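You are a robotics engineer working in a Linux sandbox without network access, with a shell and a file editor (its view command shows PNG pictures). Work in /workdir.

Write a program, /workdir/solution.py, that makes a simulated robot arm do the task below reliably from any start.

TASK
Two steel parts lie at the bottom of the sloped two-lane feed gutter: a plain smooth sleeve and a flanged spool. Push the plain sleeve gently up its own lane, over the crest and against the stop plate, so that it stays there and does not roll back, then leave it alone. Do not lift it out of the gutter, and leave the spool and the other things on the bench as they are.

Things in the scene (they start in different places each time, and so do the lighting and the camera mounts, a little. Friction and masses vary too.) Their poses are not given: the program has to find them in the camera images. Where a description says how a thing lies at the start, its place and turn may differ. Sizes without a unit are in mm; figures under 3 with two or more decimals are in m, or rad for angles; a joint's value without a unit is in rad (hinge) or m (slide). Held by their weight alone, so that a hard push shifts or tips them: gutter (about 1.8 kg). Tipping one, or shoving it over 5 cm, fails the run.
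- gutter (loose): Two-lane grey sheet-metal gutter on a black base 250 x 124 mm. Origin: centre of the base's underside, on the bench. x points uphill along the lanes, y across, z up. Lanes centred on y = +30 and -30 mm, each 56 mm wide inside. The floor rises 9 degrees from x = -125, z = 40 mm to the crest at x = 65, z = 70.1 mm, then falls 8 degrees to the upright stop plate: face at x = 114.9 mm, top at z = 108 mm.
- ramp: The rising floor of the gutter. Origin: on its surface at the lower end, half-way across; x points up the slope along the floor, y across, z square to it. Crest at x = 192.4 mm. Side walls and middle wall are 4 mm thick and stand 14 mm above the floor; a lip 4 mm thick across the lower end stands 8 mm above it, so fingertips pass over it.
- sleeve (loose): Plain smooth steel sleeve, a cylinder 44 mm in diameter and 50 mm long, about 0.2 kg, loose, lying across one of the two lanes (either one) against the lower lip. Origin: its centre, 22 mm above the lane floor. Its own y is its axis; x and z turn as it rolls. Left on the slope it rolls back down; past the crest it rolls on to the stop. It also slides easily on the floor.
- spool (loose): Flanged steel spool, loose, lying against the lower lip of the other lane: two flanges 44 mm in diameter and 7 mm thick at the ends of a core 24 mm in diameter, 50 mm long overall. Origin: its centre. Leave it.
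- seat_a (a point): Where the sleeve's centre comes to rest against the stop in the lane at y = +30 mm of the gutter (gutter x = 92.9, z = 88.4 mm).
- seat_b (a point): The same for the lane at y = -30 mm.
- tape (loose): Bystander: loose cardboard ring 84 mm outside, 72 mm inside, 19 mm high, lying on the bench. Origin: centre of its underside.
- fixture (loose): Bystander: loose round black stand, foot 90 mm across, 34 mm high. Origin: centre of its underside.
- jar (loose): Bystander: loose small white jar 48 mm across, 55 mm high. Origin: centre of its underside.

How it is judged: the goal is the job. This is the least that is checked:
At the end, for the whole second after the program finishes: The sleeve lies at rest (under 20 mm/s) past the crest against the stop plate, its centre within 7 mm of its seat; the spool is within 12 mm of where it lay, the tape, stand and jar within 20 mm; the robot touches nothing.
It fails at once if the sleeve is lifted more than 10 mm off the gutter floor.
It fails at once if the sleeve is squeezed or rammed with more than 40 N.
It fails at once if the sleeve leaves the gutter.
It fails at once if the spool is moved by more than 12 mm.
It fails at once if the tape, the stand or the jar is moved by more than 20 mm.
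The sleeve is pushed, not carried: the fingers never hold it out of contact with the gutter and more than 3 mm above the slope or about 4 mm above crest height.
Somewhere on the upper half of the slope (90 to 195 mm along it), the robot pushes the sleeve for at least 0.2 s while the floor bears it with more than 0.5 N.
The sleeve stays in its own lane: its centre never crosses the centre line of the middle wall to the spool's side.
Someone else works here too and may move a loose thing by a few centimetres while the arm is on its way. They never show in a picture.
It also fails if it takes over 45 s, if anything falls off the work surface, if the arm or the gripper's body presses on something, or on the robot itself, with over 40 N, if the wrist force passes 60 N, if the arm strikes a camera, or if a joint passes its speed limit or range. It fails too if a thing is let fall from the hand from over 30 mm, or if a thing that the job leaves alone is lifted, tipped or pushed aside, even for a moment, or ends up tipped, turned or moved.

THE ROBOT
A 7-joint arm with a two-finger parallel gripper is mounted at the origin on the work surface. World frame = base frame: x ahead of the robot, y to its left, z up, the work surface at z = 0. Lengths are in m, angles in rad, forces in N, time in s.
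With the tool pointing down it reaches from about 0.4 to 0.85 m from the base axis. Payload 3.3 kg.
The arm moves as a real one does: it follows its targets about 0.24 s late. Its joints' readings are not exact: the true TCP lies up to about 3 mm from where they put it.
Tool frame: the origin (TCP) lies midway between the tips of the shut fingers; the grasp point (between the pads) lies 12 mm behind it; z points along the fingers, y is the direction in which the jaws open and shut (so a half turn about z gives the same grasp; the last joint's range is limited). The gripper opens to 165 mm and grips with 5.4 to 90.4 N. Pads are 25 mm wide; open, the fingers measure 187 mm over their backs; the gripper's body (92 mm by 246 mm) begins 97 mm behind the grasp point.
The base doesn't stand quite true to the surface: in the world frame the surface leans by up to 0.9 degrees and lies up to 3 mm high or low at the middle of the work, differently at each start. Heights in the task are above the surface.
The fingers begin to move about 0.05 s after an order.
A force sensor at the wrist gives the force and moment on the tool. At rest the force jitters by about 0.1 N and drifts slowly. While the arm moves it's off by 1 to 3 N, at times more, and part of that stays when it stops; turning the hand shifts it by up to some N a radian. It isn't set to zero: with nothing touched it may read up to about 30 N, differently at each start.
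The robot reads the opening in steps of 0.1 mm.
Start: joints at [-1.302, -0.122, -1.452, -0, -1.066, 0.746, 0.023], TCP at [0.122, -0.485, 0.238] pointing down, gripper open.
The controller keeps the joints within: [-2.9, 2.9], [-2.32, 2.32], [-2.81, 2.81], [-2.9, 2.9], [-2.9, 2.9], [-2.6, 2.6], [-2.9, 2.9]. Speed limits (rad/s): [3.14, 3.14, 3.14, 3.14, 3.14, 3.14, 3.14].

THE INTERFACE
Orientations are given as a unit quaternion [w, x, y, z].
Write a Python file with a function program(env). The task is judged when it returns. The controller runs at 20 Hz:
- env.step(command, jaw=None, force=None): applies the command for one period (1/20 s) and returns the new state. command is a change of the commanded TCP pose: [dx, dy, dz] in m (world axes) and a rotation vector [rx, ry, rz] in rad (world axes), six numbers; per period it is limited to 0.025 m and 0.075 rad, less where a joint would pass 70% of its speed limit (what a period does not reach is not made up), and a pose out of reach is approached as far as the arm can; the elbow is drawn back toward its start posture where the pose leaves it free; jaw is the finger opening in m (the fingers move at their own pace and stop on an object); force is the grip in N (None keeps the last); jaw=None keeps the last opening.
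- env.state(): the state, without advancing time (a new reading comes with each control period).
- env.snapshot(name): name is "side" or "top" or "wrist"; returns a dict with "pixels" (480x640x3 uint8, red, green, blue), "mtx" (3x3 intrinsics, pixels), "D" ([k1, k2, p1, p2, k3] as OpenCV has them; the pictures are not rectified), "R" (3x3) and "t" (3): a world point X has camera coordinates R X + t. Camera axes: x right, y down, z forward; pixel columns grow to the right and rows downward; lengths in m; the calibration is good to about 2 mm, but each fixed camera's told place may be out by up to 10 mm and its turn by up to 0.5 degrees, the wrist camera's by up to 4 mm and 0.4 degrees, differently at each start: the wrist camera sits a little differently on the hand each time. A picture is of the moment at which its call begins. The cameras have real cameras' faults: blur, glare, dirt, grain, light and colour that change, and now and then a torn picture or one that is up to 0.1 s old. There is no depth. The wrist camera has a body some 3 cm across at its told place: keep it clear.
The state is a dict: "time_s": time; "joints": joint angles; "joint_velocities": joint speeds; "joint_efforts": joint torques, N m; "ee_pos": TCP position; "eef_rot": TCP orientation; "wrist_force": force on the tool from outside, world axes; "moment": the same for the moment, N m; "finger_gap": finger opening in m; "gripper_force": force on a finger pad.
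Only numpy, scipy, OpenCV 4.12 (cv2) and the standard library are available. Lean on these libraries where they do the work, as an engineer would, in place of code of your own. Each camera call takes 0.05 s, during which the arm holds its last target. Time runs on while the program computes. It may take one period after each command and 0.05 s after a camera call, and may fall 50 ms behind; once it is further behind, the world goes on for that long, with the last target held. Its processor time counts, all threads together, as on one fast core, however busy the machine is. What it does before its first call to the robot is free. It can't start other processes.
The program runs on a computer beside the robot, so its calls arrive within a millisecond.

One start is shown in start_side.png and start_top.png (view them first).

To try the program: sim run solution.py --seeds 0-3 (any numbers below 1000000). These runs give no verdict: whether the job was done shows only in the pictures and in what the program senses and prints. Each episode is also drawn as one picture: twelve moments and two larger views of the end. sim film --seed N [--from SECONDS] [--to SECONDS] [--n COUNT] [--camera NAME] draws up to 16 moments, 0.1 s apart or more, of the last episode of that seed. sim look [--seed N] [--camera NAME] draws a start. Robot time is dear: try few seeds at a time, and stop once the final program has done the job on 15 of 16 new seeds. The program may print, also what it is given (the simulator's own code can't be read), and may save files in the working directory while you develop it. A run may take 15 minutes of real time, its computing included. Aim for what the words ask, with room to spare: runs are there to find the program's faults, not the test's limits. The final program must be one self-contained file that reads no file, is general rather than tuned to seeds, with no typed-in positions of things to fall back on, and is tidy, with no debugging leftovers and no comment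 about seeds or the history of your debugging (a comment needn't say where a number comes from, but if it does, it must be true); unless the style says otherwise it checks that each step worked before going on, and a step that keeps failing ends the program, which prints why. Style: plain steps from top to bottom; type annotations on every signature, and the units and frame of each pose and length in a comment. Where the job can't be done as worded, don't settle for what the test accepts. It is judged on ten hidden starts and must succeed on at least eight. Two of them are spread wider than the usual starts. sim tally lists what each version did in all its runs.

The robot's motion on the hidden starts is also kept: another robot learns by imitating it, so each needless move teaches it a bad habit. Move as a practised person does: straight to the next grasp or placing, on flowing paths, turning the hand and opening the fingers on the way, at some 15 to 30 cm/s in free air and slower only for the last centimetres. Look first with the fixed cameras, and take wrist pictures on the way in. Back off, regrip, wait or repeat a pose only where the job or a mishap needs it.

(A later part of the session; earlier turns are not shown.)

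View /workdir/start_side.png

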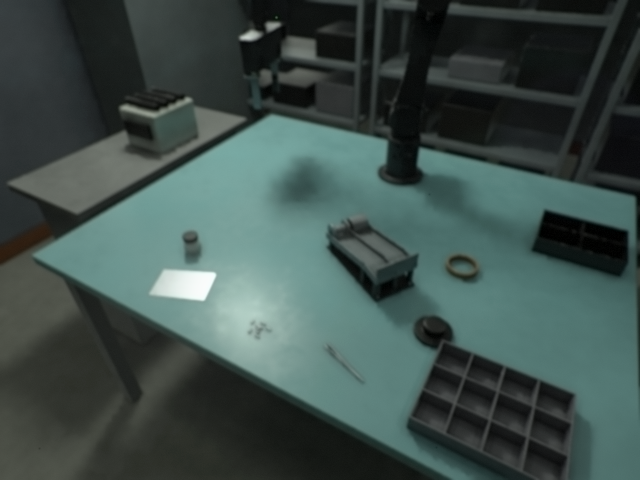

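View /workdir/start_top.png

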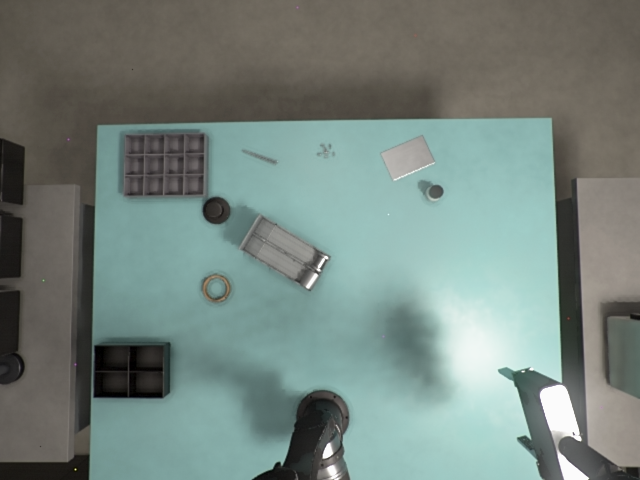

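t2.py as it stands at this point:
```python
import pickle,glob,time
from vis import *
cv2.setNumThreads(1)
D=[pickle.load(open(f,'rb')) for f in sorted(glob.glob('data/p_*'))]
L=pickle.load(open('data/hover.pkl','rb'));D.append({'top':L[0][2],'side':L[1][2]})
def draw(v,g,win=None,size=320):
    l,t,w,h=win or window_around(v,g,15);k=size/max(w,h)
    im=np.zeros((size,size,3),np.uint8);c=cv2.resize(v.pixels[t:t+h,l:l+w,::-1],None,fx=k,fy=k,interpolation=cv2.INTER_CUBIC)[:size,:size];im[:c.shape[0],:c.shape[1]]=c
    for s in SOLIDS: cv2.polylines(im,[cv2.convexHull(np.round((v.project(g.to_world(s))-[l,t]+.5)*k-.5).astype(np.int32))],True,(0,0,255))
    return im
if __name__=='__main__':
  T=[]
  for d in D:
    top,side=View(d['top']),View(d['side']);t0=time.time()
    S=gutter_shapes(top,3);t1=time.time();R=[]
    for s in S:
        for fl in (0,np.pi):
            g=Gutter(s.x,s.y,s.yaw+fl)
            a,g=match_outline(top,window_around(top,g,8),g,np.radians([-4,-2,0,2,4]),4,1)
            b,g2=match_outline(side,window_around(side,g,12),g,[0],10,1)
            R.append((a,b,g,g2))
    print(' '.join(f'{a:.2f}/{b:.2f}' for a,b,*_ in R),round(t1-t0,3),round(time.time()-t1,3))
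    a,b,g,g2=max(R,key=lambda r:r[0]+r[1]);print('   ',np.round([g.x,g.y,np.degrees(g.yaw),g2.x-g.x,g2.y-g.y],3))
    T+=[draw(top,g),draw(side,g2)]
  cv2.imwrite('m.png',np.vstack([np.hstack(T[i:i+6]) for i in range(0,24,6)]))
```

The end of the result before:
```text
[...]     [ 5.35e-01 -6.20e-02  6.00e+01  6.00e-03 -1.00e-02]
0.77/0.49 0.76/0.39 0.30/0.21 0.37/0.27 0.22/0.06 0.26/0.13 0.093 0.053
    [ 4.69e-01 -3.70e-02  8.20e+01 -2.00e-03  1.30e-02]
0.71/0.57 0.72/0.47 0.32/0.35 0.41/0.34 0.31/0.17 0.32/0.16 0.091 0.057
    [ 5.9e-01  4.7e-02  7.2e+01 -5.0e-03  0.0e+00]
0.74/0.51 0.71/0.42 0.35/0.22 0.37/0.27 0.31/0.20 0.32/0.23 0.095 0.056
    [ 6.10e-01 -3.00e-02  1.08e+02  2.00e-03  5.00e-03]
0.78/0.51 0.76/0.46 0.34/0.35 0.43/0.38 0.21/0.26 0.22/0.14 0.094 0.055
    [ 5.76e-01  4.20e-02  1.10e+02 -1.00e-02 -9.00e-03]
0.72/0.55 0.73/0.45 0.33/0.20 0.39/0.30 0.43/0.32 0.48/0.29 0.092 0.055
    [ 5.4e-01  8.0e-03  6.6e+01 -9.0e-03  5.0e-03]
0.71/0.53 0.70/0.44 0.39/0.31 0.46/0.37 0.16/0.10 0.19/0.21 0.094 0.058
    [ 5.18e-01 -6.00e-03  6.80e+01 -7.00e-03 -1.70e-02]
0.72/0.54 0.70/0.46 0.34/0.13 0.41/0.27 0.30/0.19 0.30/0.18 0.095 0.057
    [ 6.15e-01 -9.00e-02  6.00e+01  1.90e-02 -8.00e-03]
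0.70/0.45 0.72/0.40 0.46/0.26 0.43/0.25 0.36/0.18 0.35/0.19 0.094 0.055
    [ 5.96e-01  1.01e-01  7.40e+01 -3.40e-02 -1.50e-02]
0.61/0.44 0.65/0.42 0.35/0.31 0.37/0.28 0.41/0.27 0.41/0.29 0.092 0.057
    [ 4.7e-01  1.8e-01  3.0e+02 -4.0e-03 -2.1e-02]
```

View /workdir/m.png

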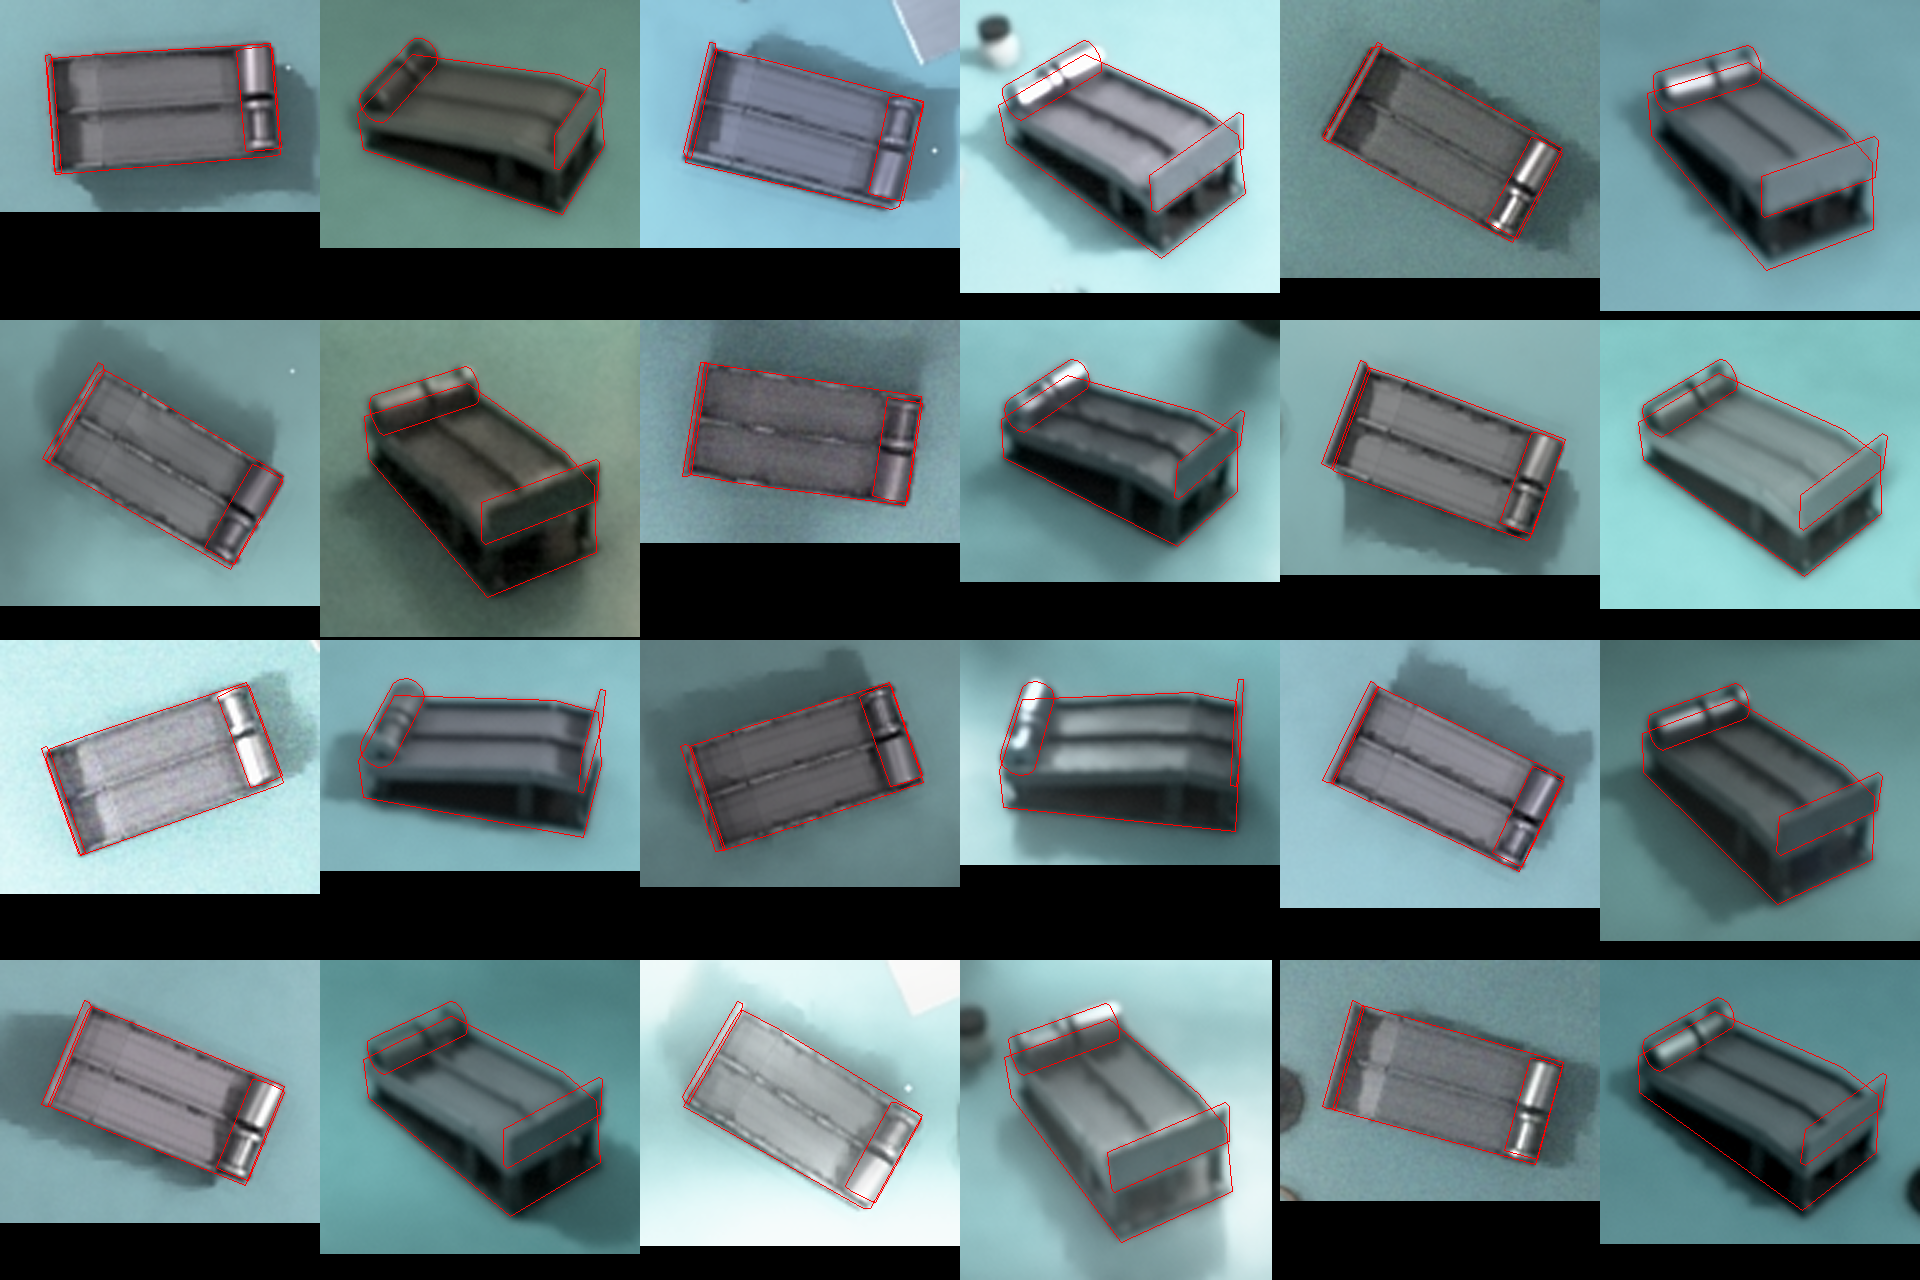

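```bash
cd /workdir; sed -i '/drawn\[0:2/d' vis.py; cat >> vis.py <<'E'


def brightness(view: View, gutter: Gutter, points: np.ndarray) -> np.ndarray:
    """Log brightness at a 2-D array of points (m, gutter)."""
    where = view.project(gutter.to_world(points)).astype(np.float32)
    colours = cv2.remap(view.pixels, where, None, cv2.INTER_LINEAR, borderMode=cv2.BORDER_REPLICATE)
    return np.log(colours.mean(axis=2) + 15.0)


def wedge_contrast(side: View, gutter: Gutter) -> float:
    """How much brighter the near wall is than the dark gap under it: high if uphill is the right way."""
    y = HALF_WIDTH * np.sign(gutter.to_local(-side.R.T @ side.t)[1])
    points = [[(x, y, floor_z(x) + above) for x in np.linspace(-0.11, 0.11, 45)] for above in (0.006, -0.016)]
    wall, gap = brightness(side, gutter, np.array(points))
    return float(np.mean(wall - gap))


def ribbing(view: View, gutter: Gutter, x: float, lane: float) -> float:
    """How much a part centred at (x, lane) (m, gutter) changes along its axis: low for the plain sleeve."""
    angles, ys = np.meshgrid(np.linspace(-0.9, 0.9, 19), lane + np.arange(-0.024, 0.0241, 0.001), indexing="ij")
    patch = brightness(view, gutter, np.stack(
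        [x + RADIUS * np.sin(angles), ys, centre_z(x) + RADIUS * np.cos(angles)], axis=-1))
    patch = cv2.GaussianBlur(patch, (0, 0), 1.0)
    return float(min(patch[:, start:start + 41].std(axis=1).mean() for start in range(9)))
E
cat > t3.py <<'E'
from t2 import *
for d in D:
    top,side=View(d['top']),View(d['side'])
    s=gutter_shapes(top,1)[0];o=''
    for fl in (0,np.pi):
        g=Gutter(s.x,s.y,s.yaw+fl)
        a,g=match_outline(top,window_around(top,g,8),g,np.radians([-4,-2,0,2,4]),4,1)
        b,g2=match_outline(side,window_around(side,g,16),g,[0],14,1)
        o+=f'{np.degrees(g.yaw):4.0f} {a:.2f} {b:.2f} w {wedge_contrast(side,g2):.2f} rib '+' '.join(f'{ribbing(top,g,REST_X,l):.3f}' for l in LANES)+' | '
    print(o)
top=View(L[0][2]);s=gutter_shapes(top,1)[0];a,g=match_outline(top,window_around(top,s,8),s,np.radians([-4,-2,0,2,4]),4,1)
T=[draw(top,g,size=664)];print(g)
for i in (3,5,6):
    v=View(L[i][2]);t0=time.time()
    a,h=match_outline(v,WRIST_CLEAR,g,np.radians(np.arange(-15,16,3)),140,4);t1=time.time()
    b,h2=match_outline(v,WRIST_CLEAR,h,np.radians(np.arange(-2,2.1,.5)),12,2)
    print(a,b,h,h2,t1-t0,time.time()-t1,[ribbing(v,h2,REST_X,l) for l in LANES]);T.append(draw(v,h2,WRIST_CLEAR,664))
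cv2.imwrite('m.png',np.vstack([np.hstack(T[:2]),np.hstack(T[2:])]))
E
python t3.py
```

View /workdir/m.png

```text
  96 0.74 0.55 w 1.49 rib 0.097 0.036 |  274 0.71 0.44 w 0.36 rib 0.051 0.028 | 
  76 0.72 0.45 w 1.12 rib 0.035 0.072 |  254 0.70 0.36 w 0.57 rib 0.021 0.051 | 
  62 0.71 0.54 w 1.17 rib 0.100 0.040 |  242 0.70 0.42 w 0.55 rib 0.036 0.041 | 
  60 0.77 0.52 w 0.93 rib 0.091 0.029 |  240 0.76 0.41 w 0.36 rib 0.048 0.072 | 
  82 0.77 0.48 w 0.96 rib 0.026 0.080 |  262 0.76 0.39 w 0.54 rib 0.048 0.038 | 
  72 0.71 0.57 w 0.65 rib 0.097 0.028 |  250 0.72 0.46 w 0.20 rib 0.046 0.043 | 
 108 0.74 0.51 w 0.94 rib 0.017 0.057 |  288 0.71 0.42 w 0.40 rib 0.033 0.036 | 
 110 0.78 0.51 w 0.62 rib 0.027 0.092 |  290 0.76 0.46 w 0.46 rib 0.060 0.052 | 
  66 0.72 0.55 w 0.55 rib 0.114 0.032 |  246 0.73 0.45 w 0.28 rib 0.031 0.047 | 
  68 0.71 0.53 w 0.76 rib 0.083 0.035 |  248 0.70 0.44 w 0.33 rib 0.029 0.029 | 
  60 0.72 0.52 w 0.30 rib 0.032 0.071 |  238 0.70 0.45 w 0.10 rib 0.029 0.040 | 
  74 0.70 0.44 w 0.56 rib 0.076 0.039 |  254 0.72 0.39 w 0.63 rib 0.047 0.030 | 
 120 0.61 0.43 w 1.04 rib 0.080 0.023 |  300 0.65 0.41 w 0.49 rib 0.026 0.024 | 
Gutter(x=np.float64(0.47000000000000014), y=np.float64(0.18000000000000083), yaw=np.float64(2.0943951023931953))
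0.5783114433288574 0.4999547004699707 Gutter(x=np.float64(0.4739426013434696), y=np.float64(0.16413729259217041), yaw=np.float64(2.0943951023931953)) Gutter(x=np.float64(0.46995826913949645), y=np.float64(0.16935554725432717), yaw=np.float64(2.103121748653167)) 0.02295827865600586 0.021665573120117188 [0.12162774008362168, 0.024740146668387582]
0.4355463683605194 0.445919007062912 Gutter(x=np.float64(0.4699365287663233), y=np.float64(0.17031994766647982), yaw=np.float64(2.146754979953025)) Gutter(x=np.float64(0.46903304503845), y=np.float64(0.16863554638614642), yaw=np.float64(2.12057504117311)) 0.022362947463989258 0.023244619369506836 [0.4136666659846382, 0.028573739102183894]
0.47155776619911194 0.4795219302177429 Gutter(x=np.float64(0.47275534134259134), y=np.float64(0.160983087809467), yaw=np.float64(2.146754979953025)) Gutter(x=np.float64(0.4707422659286507), y=np.float64(0.16505959750703303), yaw=np.float64(2.1118483949131384)) 0.02346038818359375 0.022918224334716797 [0.007954981417575993, 0.1258150418530408]
```

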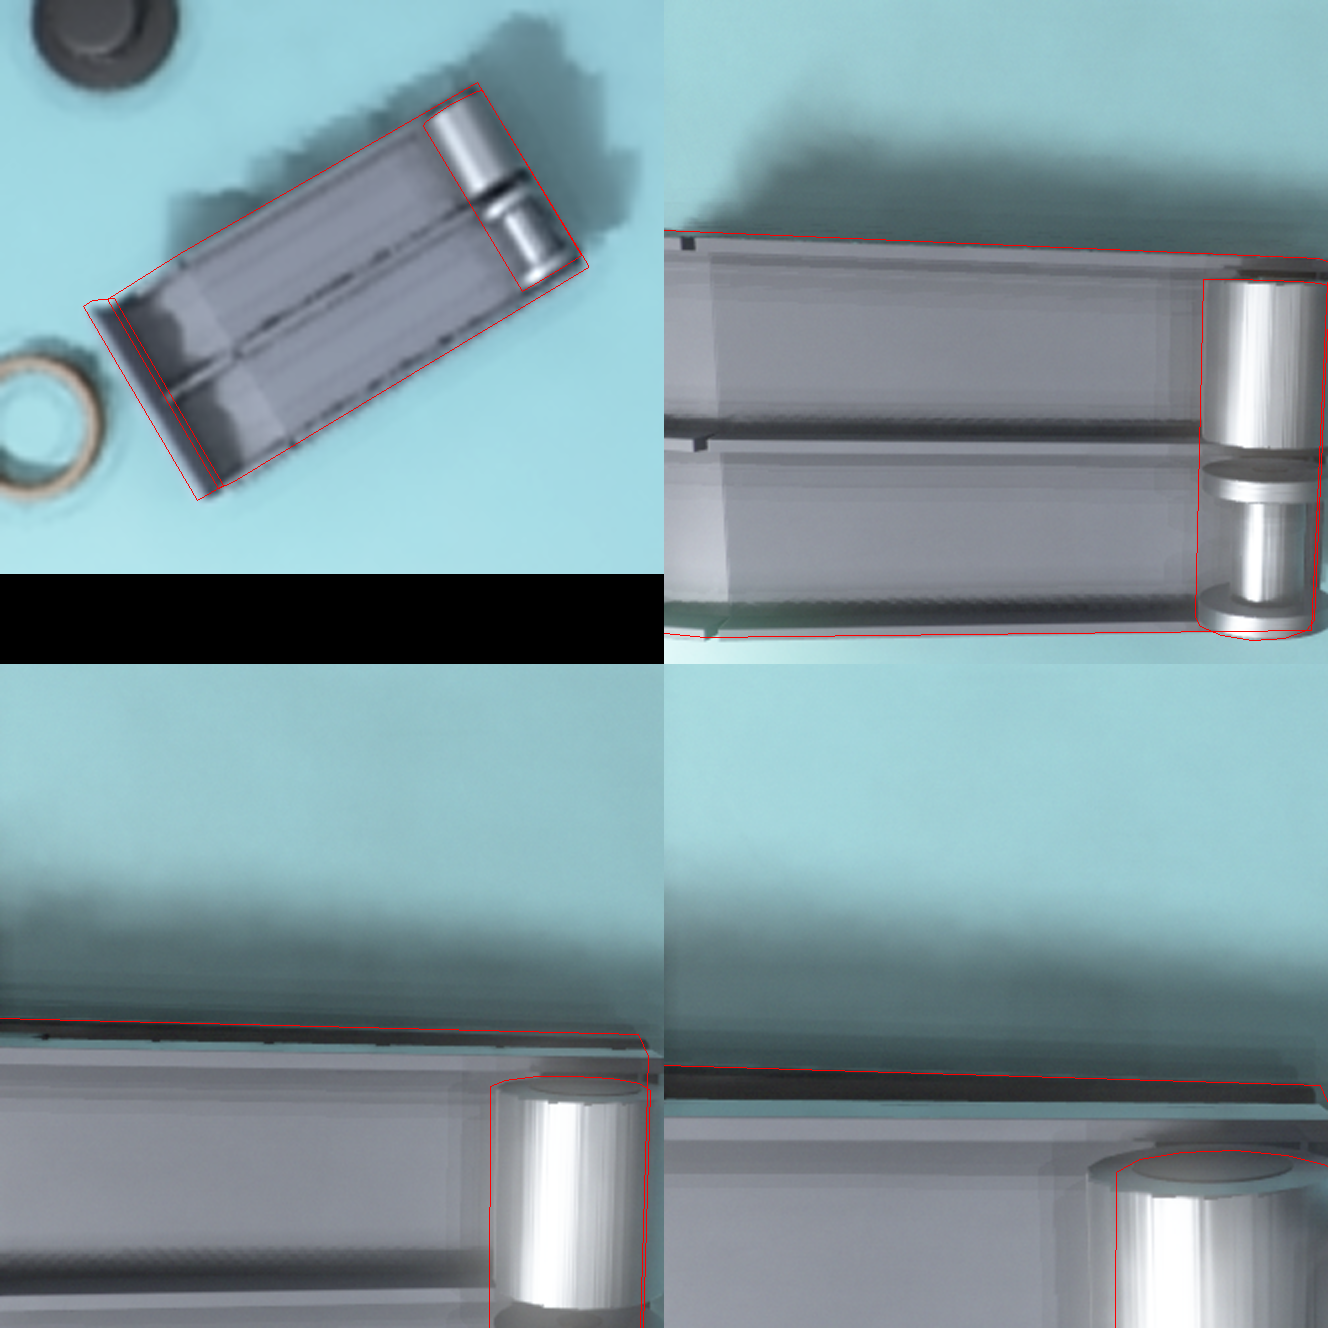

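```bash
cd /workdir; cat > mot.py <<'E'


def find_gutter(env: Any) -> tuple[Gutter, float]:
    """The gutter's pose and the y of the sleeve's lane (m, gutter), from the fixed cameras."""
    for _ in range(3):
        top, side = View(env.snapshot("top")), View(env.snapshot("side"))
        found = []
        for shape in gutter_shapes(top, 2):
            for yaw in (shape.yaw, shape.yaw + np.pi):
                guess = Gutter(shape.x, shape.y, yaw)
                from_top, gutter = match_outline(top, window_around(top, guess, 8), guess,
                                                 np.radians([-4, -2, 0, 2, 4]), 4, 1)
                from_side, shifted = match_outline(side, window_around(side, gutter, 16), gutter, [0.0], 14, 1)
                ribs = [ribbing(top, gutter, REST_X, lane) for lane in LANES]
                evidence = from_side * 5 + wedge_contrast(side, shifted) + 15 * min(np.ptp(ribs), 0.06)
                if from_top > 0.5:
                    found.append((evidence + 5 * from_top, gutter, LANES[np.argmin(ribs)]))
        if found:
            return max(found, key=lambda item: item[0])[1:]
    raise Failure("the gutter is not to be seen in the fixed cameras")


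class Failure(Exception):
    """A step that cannot be completed."""


PERIOD = 0.05
LAG = 0.24
FINGER_BACK = 0.011
ENTRY_X = REST_X - RADIUS - 0.016 - FINGER_BACK
FINISH_X = SEAT_X - RADIUS - 0.006 - FINGER_BACK
CRUISE_Z = 0.24


def tip_z(x):
    return np.interp(x, [FOOT_X - FINGER_BACK, FINISH_X], [FOOT_Z + 0.018, CREST_Z + 0.013])


class Arm:
    def __init__(self, env):
        self.env = env
        self.state = env.state()
        self.target = np.array(self.state["ee_pos"])
        self.attitude = Rotation.from_quat(self.state["eef_rot"], scalar_first=True)
        self.velocity, self.spin = np.zeros(3), np.zeros(3)
        self.clock = self.state["time_s"]

    def steer(self, towards, speed, yaw):
        now = self.env.state()["time_s"]
        dt = float(np.clip(now - self.clock, PERIOD, 2 * PERIOD))
        self.clock = now
        wanted = limited((towards - self.target) / 0.1, speed)
        self.velocity += limited(wanted - self.velocity, 0.8 * dt)
        c, s = np.cos(yaw), np.sin(yaw)
        upright = Rotation.from_matrix([[-s, c, 0], [c, s, 0], [0, 0, -1]])
        wanted = limited((upright * self.attitude.inv()).as_rotvec() * 4, 1.1)
        self.spin += limited(wanted - self.spin, 4.0 * dt)
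        move, turn = limited(self.velocity * dt, 0.0245), limited(self.spin * dt, 0.074)
        self.target = self.target + move
        self.attitude = Rotation.from_rotvec(turn) * self.attitude
        self.state = self.env.step([*move, *turn], jaw=0.0)


def limited(vector, size):
    return vector * min(1.0, size / max(np.linalg.norm(vector), 1e-9))


def in_clear(view, points):
    p = view.project(points)
    return bool(np.all((p > 0) & (p < WRIST_CLEAR[2:])))


def wrist_fix(view, guess):
    _, rough = match_outline(view, WRIST_CLEAR, guess, np.radians(np.arange(-12, 13, 3)), 140, 4)
    return match_outline(view, WRIST_CLEAR, rough, np.radians(np.arange(-2, 2.1, 0.5)), 12, 2)


def program(env):
    gutter, lane = find_gutter(env)
    print(gutter, lane, env.state()["time_s"])
    arm = Arm(env)
    fixes = []
    for tick in range(200):
        entry = gutter.to_world([ENTRY_X, lane, tip_z(ENTRY_X)])
        away = np.linalg.norm((entry - arm.target)[:2])
        distance = np.linalg.norm(entry - arm.target)
        if distance < 0.006:
            break
        aim = np.array([*entry[:2], min(CRUISE_Z, entry[2] + 2 * away)])
        arm.steer(aim, min(0.27, np.sqrt(0.035 ** 2 + 0.2 * distance)), gutter.yaw)
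        if tick % 3 == 0 and np.linalg.norm((entry - arm.state["ee_pos"])[:2]) < 0.18:
            view = View(env.snapshot("wrist"))
            score, fix = wrist_fix(view, gutter)
            ok = in_clear(view, fix.to_world([[FOOT_X, lane, 0.06], [FOOT_X + 0.08, lane, 0.06]]))
            print(f"{arm.state['time_s']:.2f} {score:.2f} {ok}", (1000 * fix.to_world([FOOT_X, 0, 0])[:2]).round(1), np.degrees(fix.yaw).round(1),
                  np.round([ribbing(view, fix, REST_X, l) for l in LANES], 3), (1000*gutter.to_local(arm.state["ee_pos"])).round())
            if ok and score > 0.35:
                fixes.append(fix)
                gutter = Gutter(*np.median([[f.x, f.y, f.yaw] for f in fixes[-3:]], axis=0))
    for tick in range(200):
        x = gutter.to_local(arm.target)[0]
        if x > FINISH_X - 0.002:
            break
        ahead = min(x + 0.012, FINISH_X)
        speed = np.interp(x, [ENTRY_X + 0.022, ENTRY_X + 0.05, FINISH_X - 0.06, FINISH_X - 0.025], [0.04, 0.09, 0.09, 0.04])
        arm.steer(gutter.to_world([ahead, lane, tip_z(ahead)]), speed, gutter.yaw)
        if tick % 12 == 0: env.snapshot("wrist")
    clear = gutter.to_world([FINISH_X - 0.015, lane, 0.17])
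    for tick in range(24):
        arm.steer(clear, 0.16, gutter.yaw)
        if tick % 6 == 5: env.snapshot("wrist")
E
cat > rec.py <<'E'


_program = program
def program(env):
    import pickle, time, traceback
    log = []
    class E:
        def state(s): return env.state()
        def step(s, c, jaw=None, force=None):
            r = env.step(c, jaw=jaw, force=force); log.append(('step', np.array(c), r)); return r
        def snapshot(s, n):
            st = env.state(); r = env.snapshot(n); log.append((n, r, st)); return r
    try: _program(E())
    except Exception: print(traceback.format_exc())
    finally:
        name = f'data/r_{time.time_ns()}.pkl'
        print(name)
        e = E(); e.snapshot('wrist'); e.snapshot('side')
        pickle.dump(log, open(name, 'wb'))
E
cat vis.py mot.py rec.py > dev.py; sim run dev.py --seeds 2-3
```

```text
seed 2: ran (9.2 s, 0.1 s of it while the program computed)
  peaks (forces smoothed over 0.04 s; joint_speed as a share of its limit): {'wrist_N': 2.3, 'joint_speed': 0.18}
  printed:
    Gutter(x=np.float64(0.45816829376715373), y=np.float64(-0.11898466865552951), yaw=np.float64(1.0821041362364843)) -0.03 0.2
    1.30 0.47 False [ 387.1 -230.4] 61.5 [0.124 0.063] [-317.   45.  240.]
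    1.50 0.46 False [ 387.3 -230. ] 61.0 [0.132 0.012] [-279.   28.  240.]
    1.70 0.48 True [ 387.6 -230.7] 61.5 [0.14  0.014] [-241.   11.  239.]
    1.90 0.32 True [ 384.9 -230.6] 60.5 [0.151 0.018] [-201.  -17.  230.]
    2.10 0.28 True [ 402.3 -232.1] 67.0 [0.124 0.11 ] [-184.  -25.  202.]
    2.30 0.26 True [ 401.7 -231.8] 62.0 [0.123 0.116] [-175.  -26.  171.]
    2.50 0.36 True [ 390.1 -226.4] 62.5 [0.239 0.03 ] [-170.  -28.  142.]
    2.70 0.38 True [ 389.4 -225.6] 62.0 [0.237 0.029] [-168.  -29.  117.]
    2.90 0.37 True [ 389.4 -227.9] 63.0 [0.135 0.039] [-166.  -31.   97.]
    3.10 0.41 True [ 387.4 -228.5] 62.0 [0.059 0.038] [-162.  -30.   80.]
    data/r_1799214241338013487.pkl
seed 3: ran (10.1 s, 0.1 s of it while the program computed)
  peaks (forces smoothed over 0.04 s; joint_speed as a share of its limit): {'wrist_N': 2.32, 'joint_speed': 0.19}
  printed:
    Gutter(x=np.float64(0.5819422066876383), y=np.float64(-0.07005372734905158), yaw=np.float64(1.6755160819145565)) -0.03 0.2
    2.20 0.48 False [ 595.4 -185.9] 96.0 [0.127 0.051] [-211.  111.  240.]
    2.40 0.42 True [ 594.9 -186.9] 95.5 [0.132 0.025] [-196.   73.  241.]
    2.60 0.53 True [ 593.6 -180.7] 96.0 [0.122 0.039] [-190.   35.  236.]
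    2.80 0.57 True [ 594.3 -183.8] 95.8 [0.12  0.035] [-181.    9.  215.]
    3.00 0.49 True [ 593.8 -185. ] 95.3 [0.125 0.024] [-173.   -6.  185.]
    3.20 0.48 True [ 595.4 -184.8] 95.8 [0.127 0.031] [-167.  -15.  156.]
    3.40 0.48 True [ 594.9 -184.8] 95.8 [0.221 0.03 ] [-162.  -20.  129.]
    3.60 0.52 True [ 594.9 -184.8] 95.8 [0.225 0.032] [-160.  -24.  107.]
    3.80 0.51 True [ 594.  -184.8] 95.8 [0.021 0.033] [-159.  -27.   88.]
    data/r_1799214242102832624.pkl
seed 2 drawn, picture: /workdir/pics/film_16_2.png
seed 3 drawn, picture: /workdir/pics/film_16_3.png
2 run
```

View /workdir/pics/film_16_2.png

```bash
cd /workdir; cat > show.py <<'E'
import sys,pickle,cv2,numpy as np
T=[]
for f in sys.argv[1:]:
    L=pickle.load(open(f,'rb'))
    for n,p,s in L:
        if n=='wrist':
            im=np.ascontiguousarray(cv2.resize(p['pixels'][:400,:400,::-1],(240,240),interpolation=cv2.INTER_AREA));cv2.putText(im,f"{s['time_s']:.2f}",(2,15),0,.5,(0,0,255));T.append(im)
    while len(T)%8:T.append(T[0]*0)
cv2.imwrite('m.png',np.vstack([np.hstack(T[i:i+8]) for i in range(0,len(T),8)]))
E
python show.py data/r_*; python - <<'E'
import pickle,glob,numpy as np
np.set_printoptions(suppress=True,precision=1,linewidth=150)
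L=pickle.load(open(sorted(glob.glob('data/r_*'))[1],'rb'))
S=[(c,s) for n,c,s in L if n=='step'];t=np.array([s['time_s'] for c,s in S]);P=np.array([s['ee_pos'] for c,s in S]);C=L[0][2]['ee_pos']+np.cumsum([c[:3] for c,s in S],0)
Cd=np.array([np.interp(t-.19,t,C[:,i]) for i in range(3)]).T
for i in range(0,len(t),3):print(f'{t[i]:.2f}',P[i]*1000,(P-Cd)[i]*1000,S[i][1]['wrist_force'],S[i][1]['finger_gap'])
E
```

View /workdir/m.png

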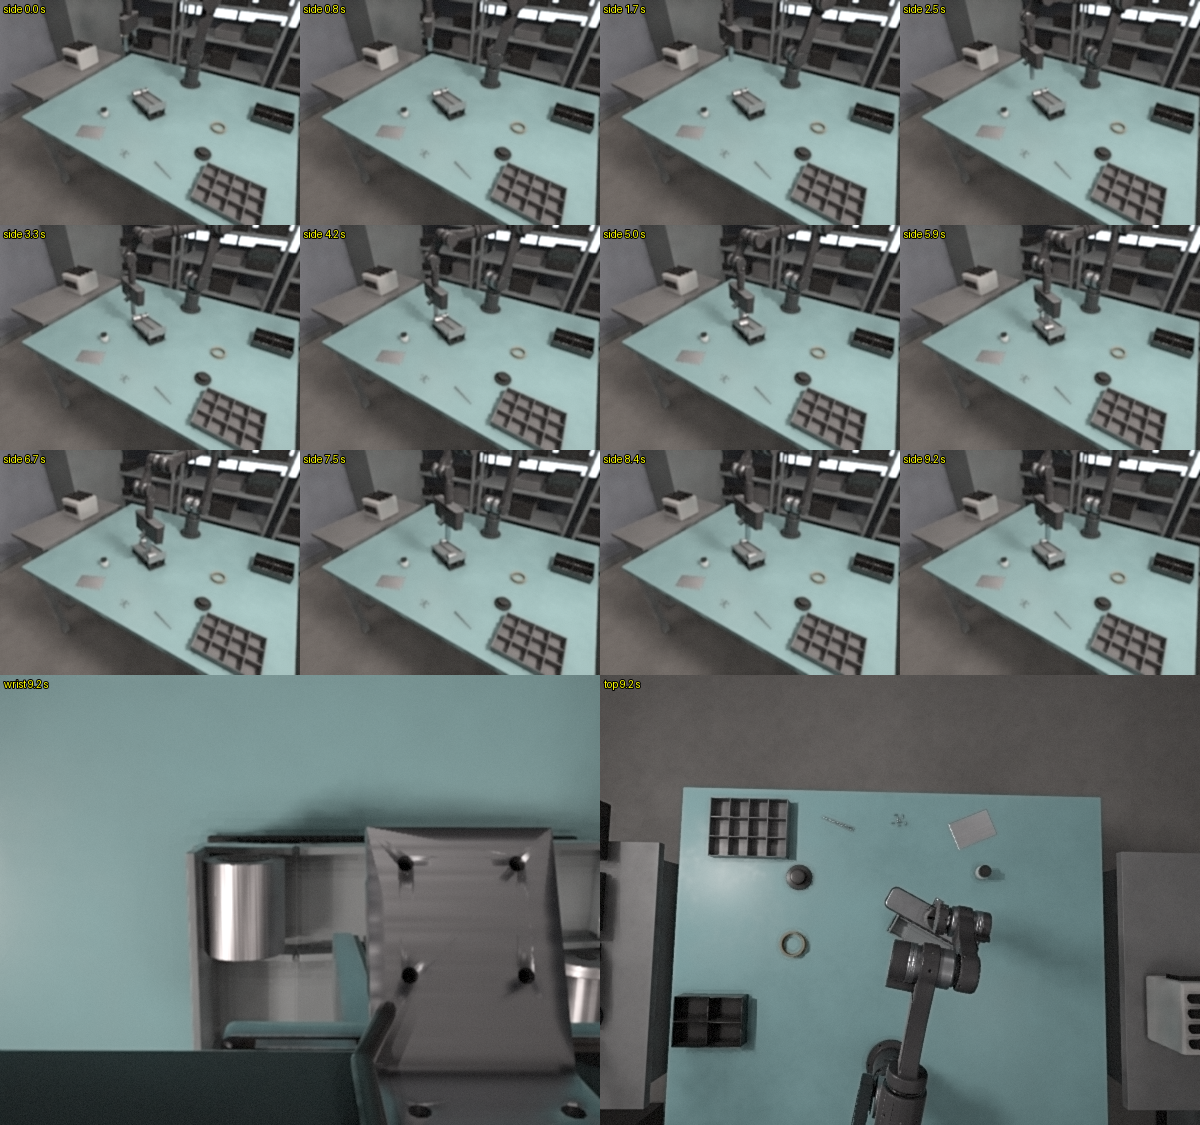

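```text
0.25 [ 122.4 -484.1  235.9] [-1.8 -0.9 -0. ] [2.7 0.  0.1] 0.165184
0.40 [ 123.  -483.9  236. ] [-1.2 -0.7  0.1] [ 2.4 -0.1 -0.3] 0.13653200000000001
0.55 [ 131.7 -480.1  237.9] [-2.7 -2.3  1.9] [ 2.1 -0.1  1.1] 0.097208
0.70 [ 155.1 -468.3  238.4] [-7.  -4.7  2.2] [2.3 0.4 0.5] 0.057536000000000004
0.85 [ 187.1 -452.4  238.8] [-11.   -7.5   2.3] [ 2.5  2.6 -0.6] 0.017748
1.00 [ 222.6 -434.6  239.1] [-11.5  -8.2   2.3] [ 2.1  0.6 -0.2] 0.000812
1.15 [ 258.5 -414.3  238.7] [-11.5  -6.5   1.6] [ 1.7  0.6 -0.4] 0.000464
1.30 [ 293.5 -395.2  238.6] [-12.5  -6.    1.2] [ 2.1 -0.6  0.1] 0.000464
1.45 [ 329.5 -377.   239. ] [-12.5  -6.4   1.3] [ 3.8 -0.4  0.6] 0.000464
1.60 [ 364.9 -358.7  239.3] [-12.8  -6.5   1.3] [ 1.6 -0.8  2. ] 0.000464
1.75 [ 399.3 -340.9  239.6] [-12.6  -6.4   1.4] [ 3.  -0.8  1. ] 0.000464
1.90 [ 432.2 -323.8  239.9] [-12.3  -6.1   1.4] [ 2.3 -0.9 -1.2] 0.000464
2.05 [ 463.7 -307.4  240.2] [-11.9  -5.8   1.4] [1.  0.3 0.2] 0.000464
2.20 [ 493.8 -291.7  240.5] [-11.5  -5.5   1.5] [ 2.2  0.5 -0.1] 0.000464
2.40 [ 529.5 -272.9  241.2] [-13.5  -6.1   1.9] [ 1.5 -0.5  2.2] 0.000464
2.60 [ 566.3 -255.3  236.1] [-11.2  -6.6   3.5] [ 2.3 -0.2  0.5] 0.000464
2.80 [ 590.7 -240.6  214.9] [-7.3 -5.4 10.7] [ 2.3 -0.4  0.9] 0.000464
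3.00 [ 605.1 -230.8  185.4] [-4.  -4.2 12.3] [1.7 0.  0.1] 0.000464
3.20 [ 613.1 -224.2  155.6] [-2.9 -3.  11.4] [ 1.9 -0.1  0.3] 0.000464
3.40 [ 618.5 -219.9  129.2] [-2.2 -2.3 10.4] [ 1.6 -0.2  0. ] 0.000464
3.60 [ 622.3 -217.4  106.6] [-1.7 -1.7  9.3] [1.6 0.1 0.6] 0.000464
3.80 [ 624.8 -215.8   87.8] [-1.3 -1.4  8.1] [2.6 0.6 0.1] 0.000464
4.05 [ 626.6 -214.4   70.2] [-1.1 -0.9  6.8] [ 2.  -0.3  0.1] 0.000464
4.20 [ 626.5 -212.    64.5] [-1.1 -2.3  4.8] [ 3.  -0.3  0.2] 0.000464
4.35 [ 625.8 -206.9   60.5] [-1.2 -3.1  1.5] [ 1.7 -0.7 -0.7] 0.000464
4.50 [ 626.5 -200.3   60.4] [ 0.1 -2.5  1.7] [ 1.8 -1.8  0.1] 0.000464
4.70 [ 625.6 -192.5   61.6] [ 0.1 -2.6  2.5] [ 2.4 -0.3  1.1] 0.000464
4.85 [ 624.2 -187.9   62.2] [-0.7 -5.   2.5] [ 2.  -0.9 -0.2] 0.000464
5.00 [ 623.2 -179.    63.2] [-0.8 -4.8  2.6] [ 2.2 -1.3  0.1] 0.000464
5.15 [ 622.2 -167.2   64.4] [-0.6 -4.5  2.3] [ 2.4 -1.   0.5] 0.000464
5.35 [ 620.8 -149.5   66.5] [-0.3 -4.6  2.2] [ 2.7 -0.4  0.6] 0.000464
5.50 [ 619.6 -137.    68.2] [-0.1 -5.4  2. ] [ 2.1 -1.4  0.1] 0.000464
5.65 [ 618.2 -123.2   70. ] [-0.2 -4.9  2.1] [ 2.6 -0.7  1. ] 0.000464
5.80 [ 616.8 -109.7   71.8] [-0.2 -4.7  2.1] [ 2.1 -0.9  0.1] 0.000464
6.00 [615.  -91.9  74.1] [-0.2 -4.7  2.1] [ 1.2 -0.6  0.1] 0.000464
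6.15 [613.8 -79.4  75.8] [-0.1 -5.5  2. ] [ 2.  -1.4  0.2] 0.000464
6.30 [612.4 -65.6  77.6] [-0.2 -5.   2. ] [ 1.8 -0.6  0.6] 0.000464
6.45 [611.2 -53.4  79.2] [-0.2 -4.6  2.1] [ 2.3 -0.9  0.5] 0.000464
6.65 [609.8 -40.3  80.9] [-0.3 -3.8  2.2] [2.3 0.  0.2] 0.000464
6.80 [609.1 -33.2  81.9] [-0.4 -3.7  2.2] [ 2.3 -1.2  0.2] 0.000464
6.95 [608.3 -26.1  82.7] [-0.5 -2.7  2.2] [ 1.9  0.2 -0.3] 0.000464
7.10 [607.8 -18.5  83.5] [-0.4 -1.1  2.2] [ 2.5  0.2 -0. ] 0.000464
7.30 [607.1 -10.9  84.6] [-0.3 -1.4  2.3] [ 2.1  0.4 -0.2] 0.000464
7.45 [606.6  -7.1  85.5] [-0.3 -2.4  2.6] [2.4 0.3 0.1] 0.000464
7.60 [603.3  -5.8  90.8] [-3.5 -2.2  0.5] [ 1.6 -0.2 -0.9] 0.000464
7.80 [606.8  -8.1 115. ] [-0.5  0.9 -5. ] [ 2.4 -1.4 -0.3] 0.000464
7.95 [607.7 -12.7 139. ] [-0.1  0.9 -4.5] [1.6 0.3 0.9] 0.000464
8.15 [608.4 -18.3 163.4] [ 0.1  0.1 -4.8] [ 2.2 -0.3  1.1] 0.000464
8.30 [607.7 -20.7 169.6] [-0.6 -2.  -0.4] [1.8 0.1 0.9] 0.000464
8.50 [607.4 -20.4 171.7] [-0.9 -1.7  1.7] [ 2.  -0.2  0. ] 0.000464
8.65 [607.5 -19.1 172.1] [-0.8 -0.3  2.1] [2.2 0.1 0.2] 0.000464
```

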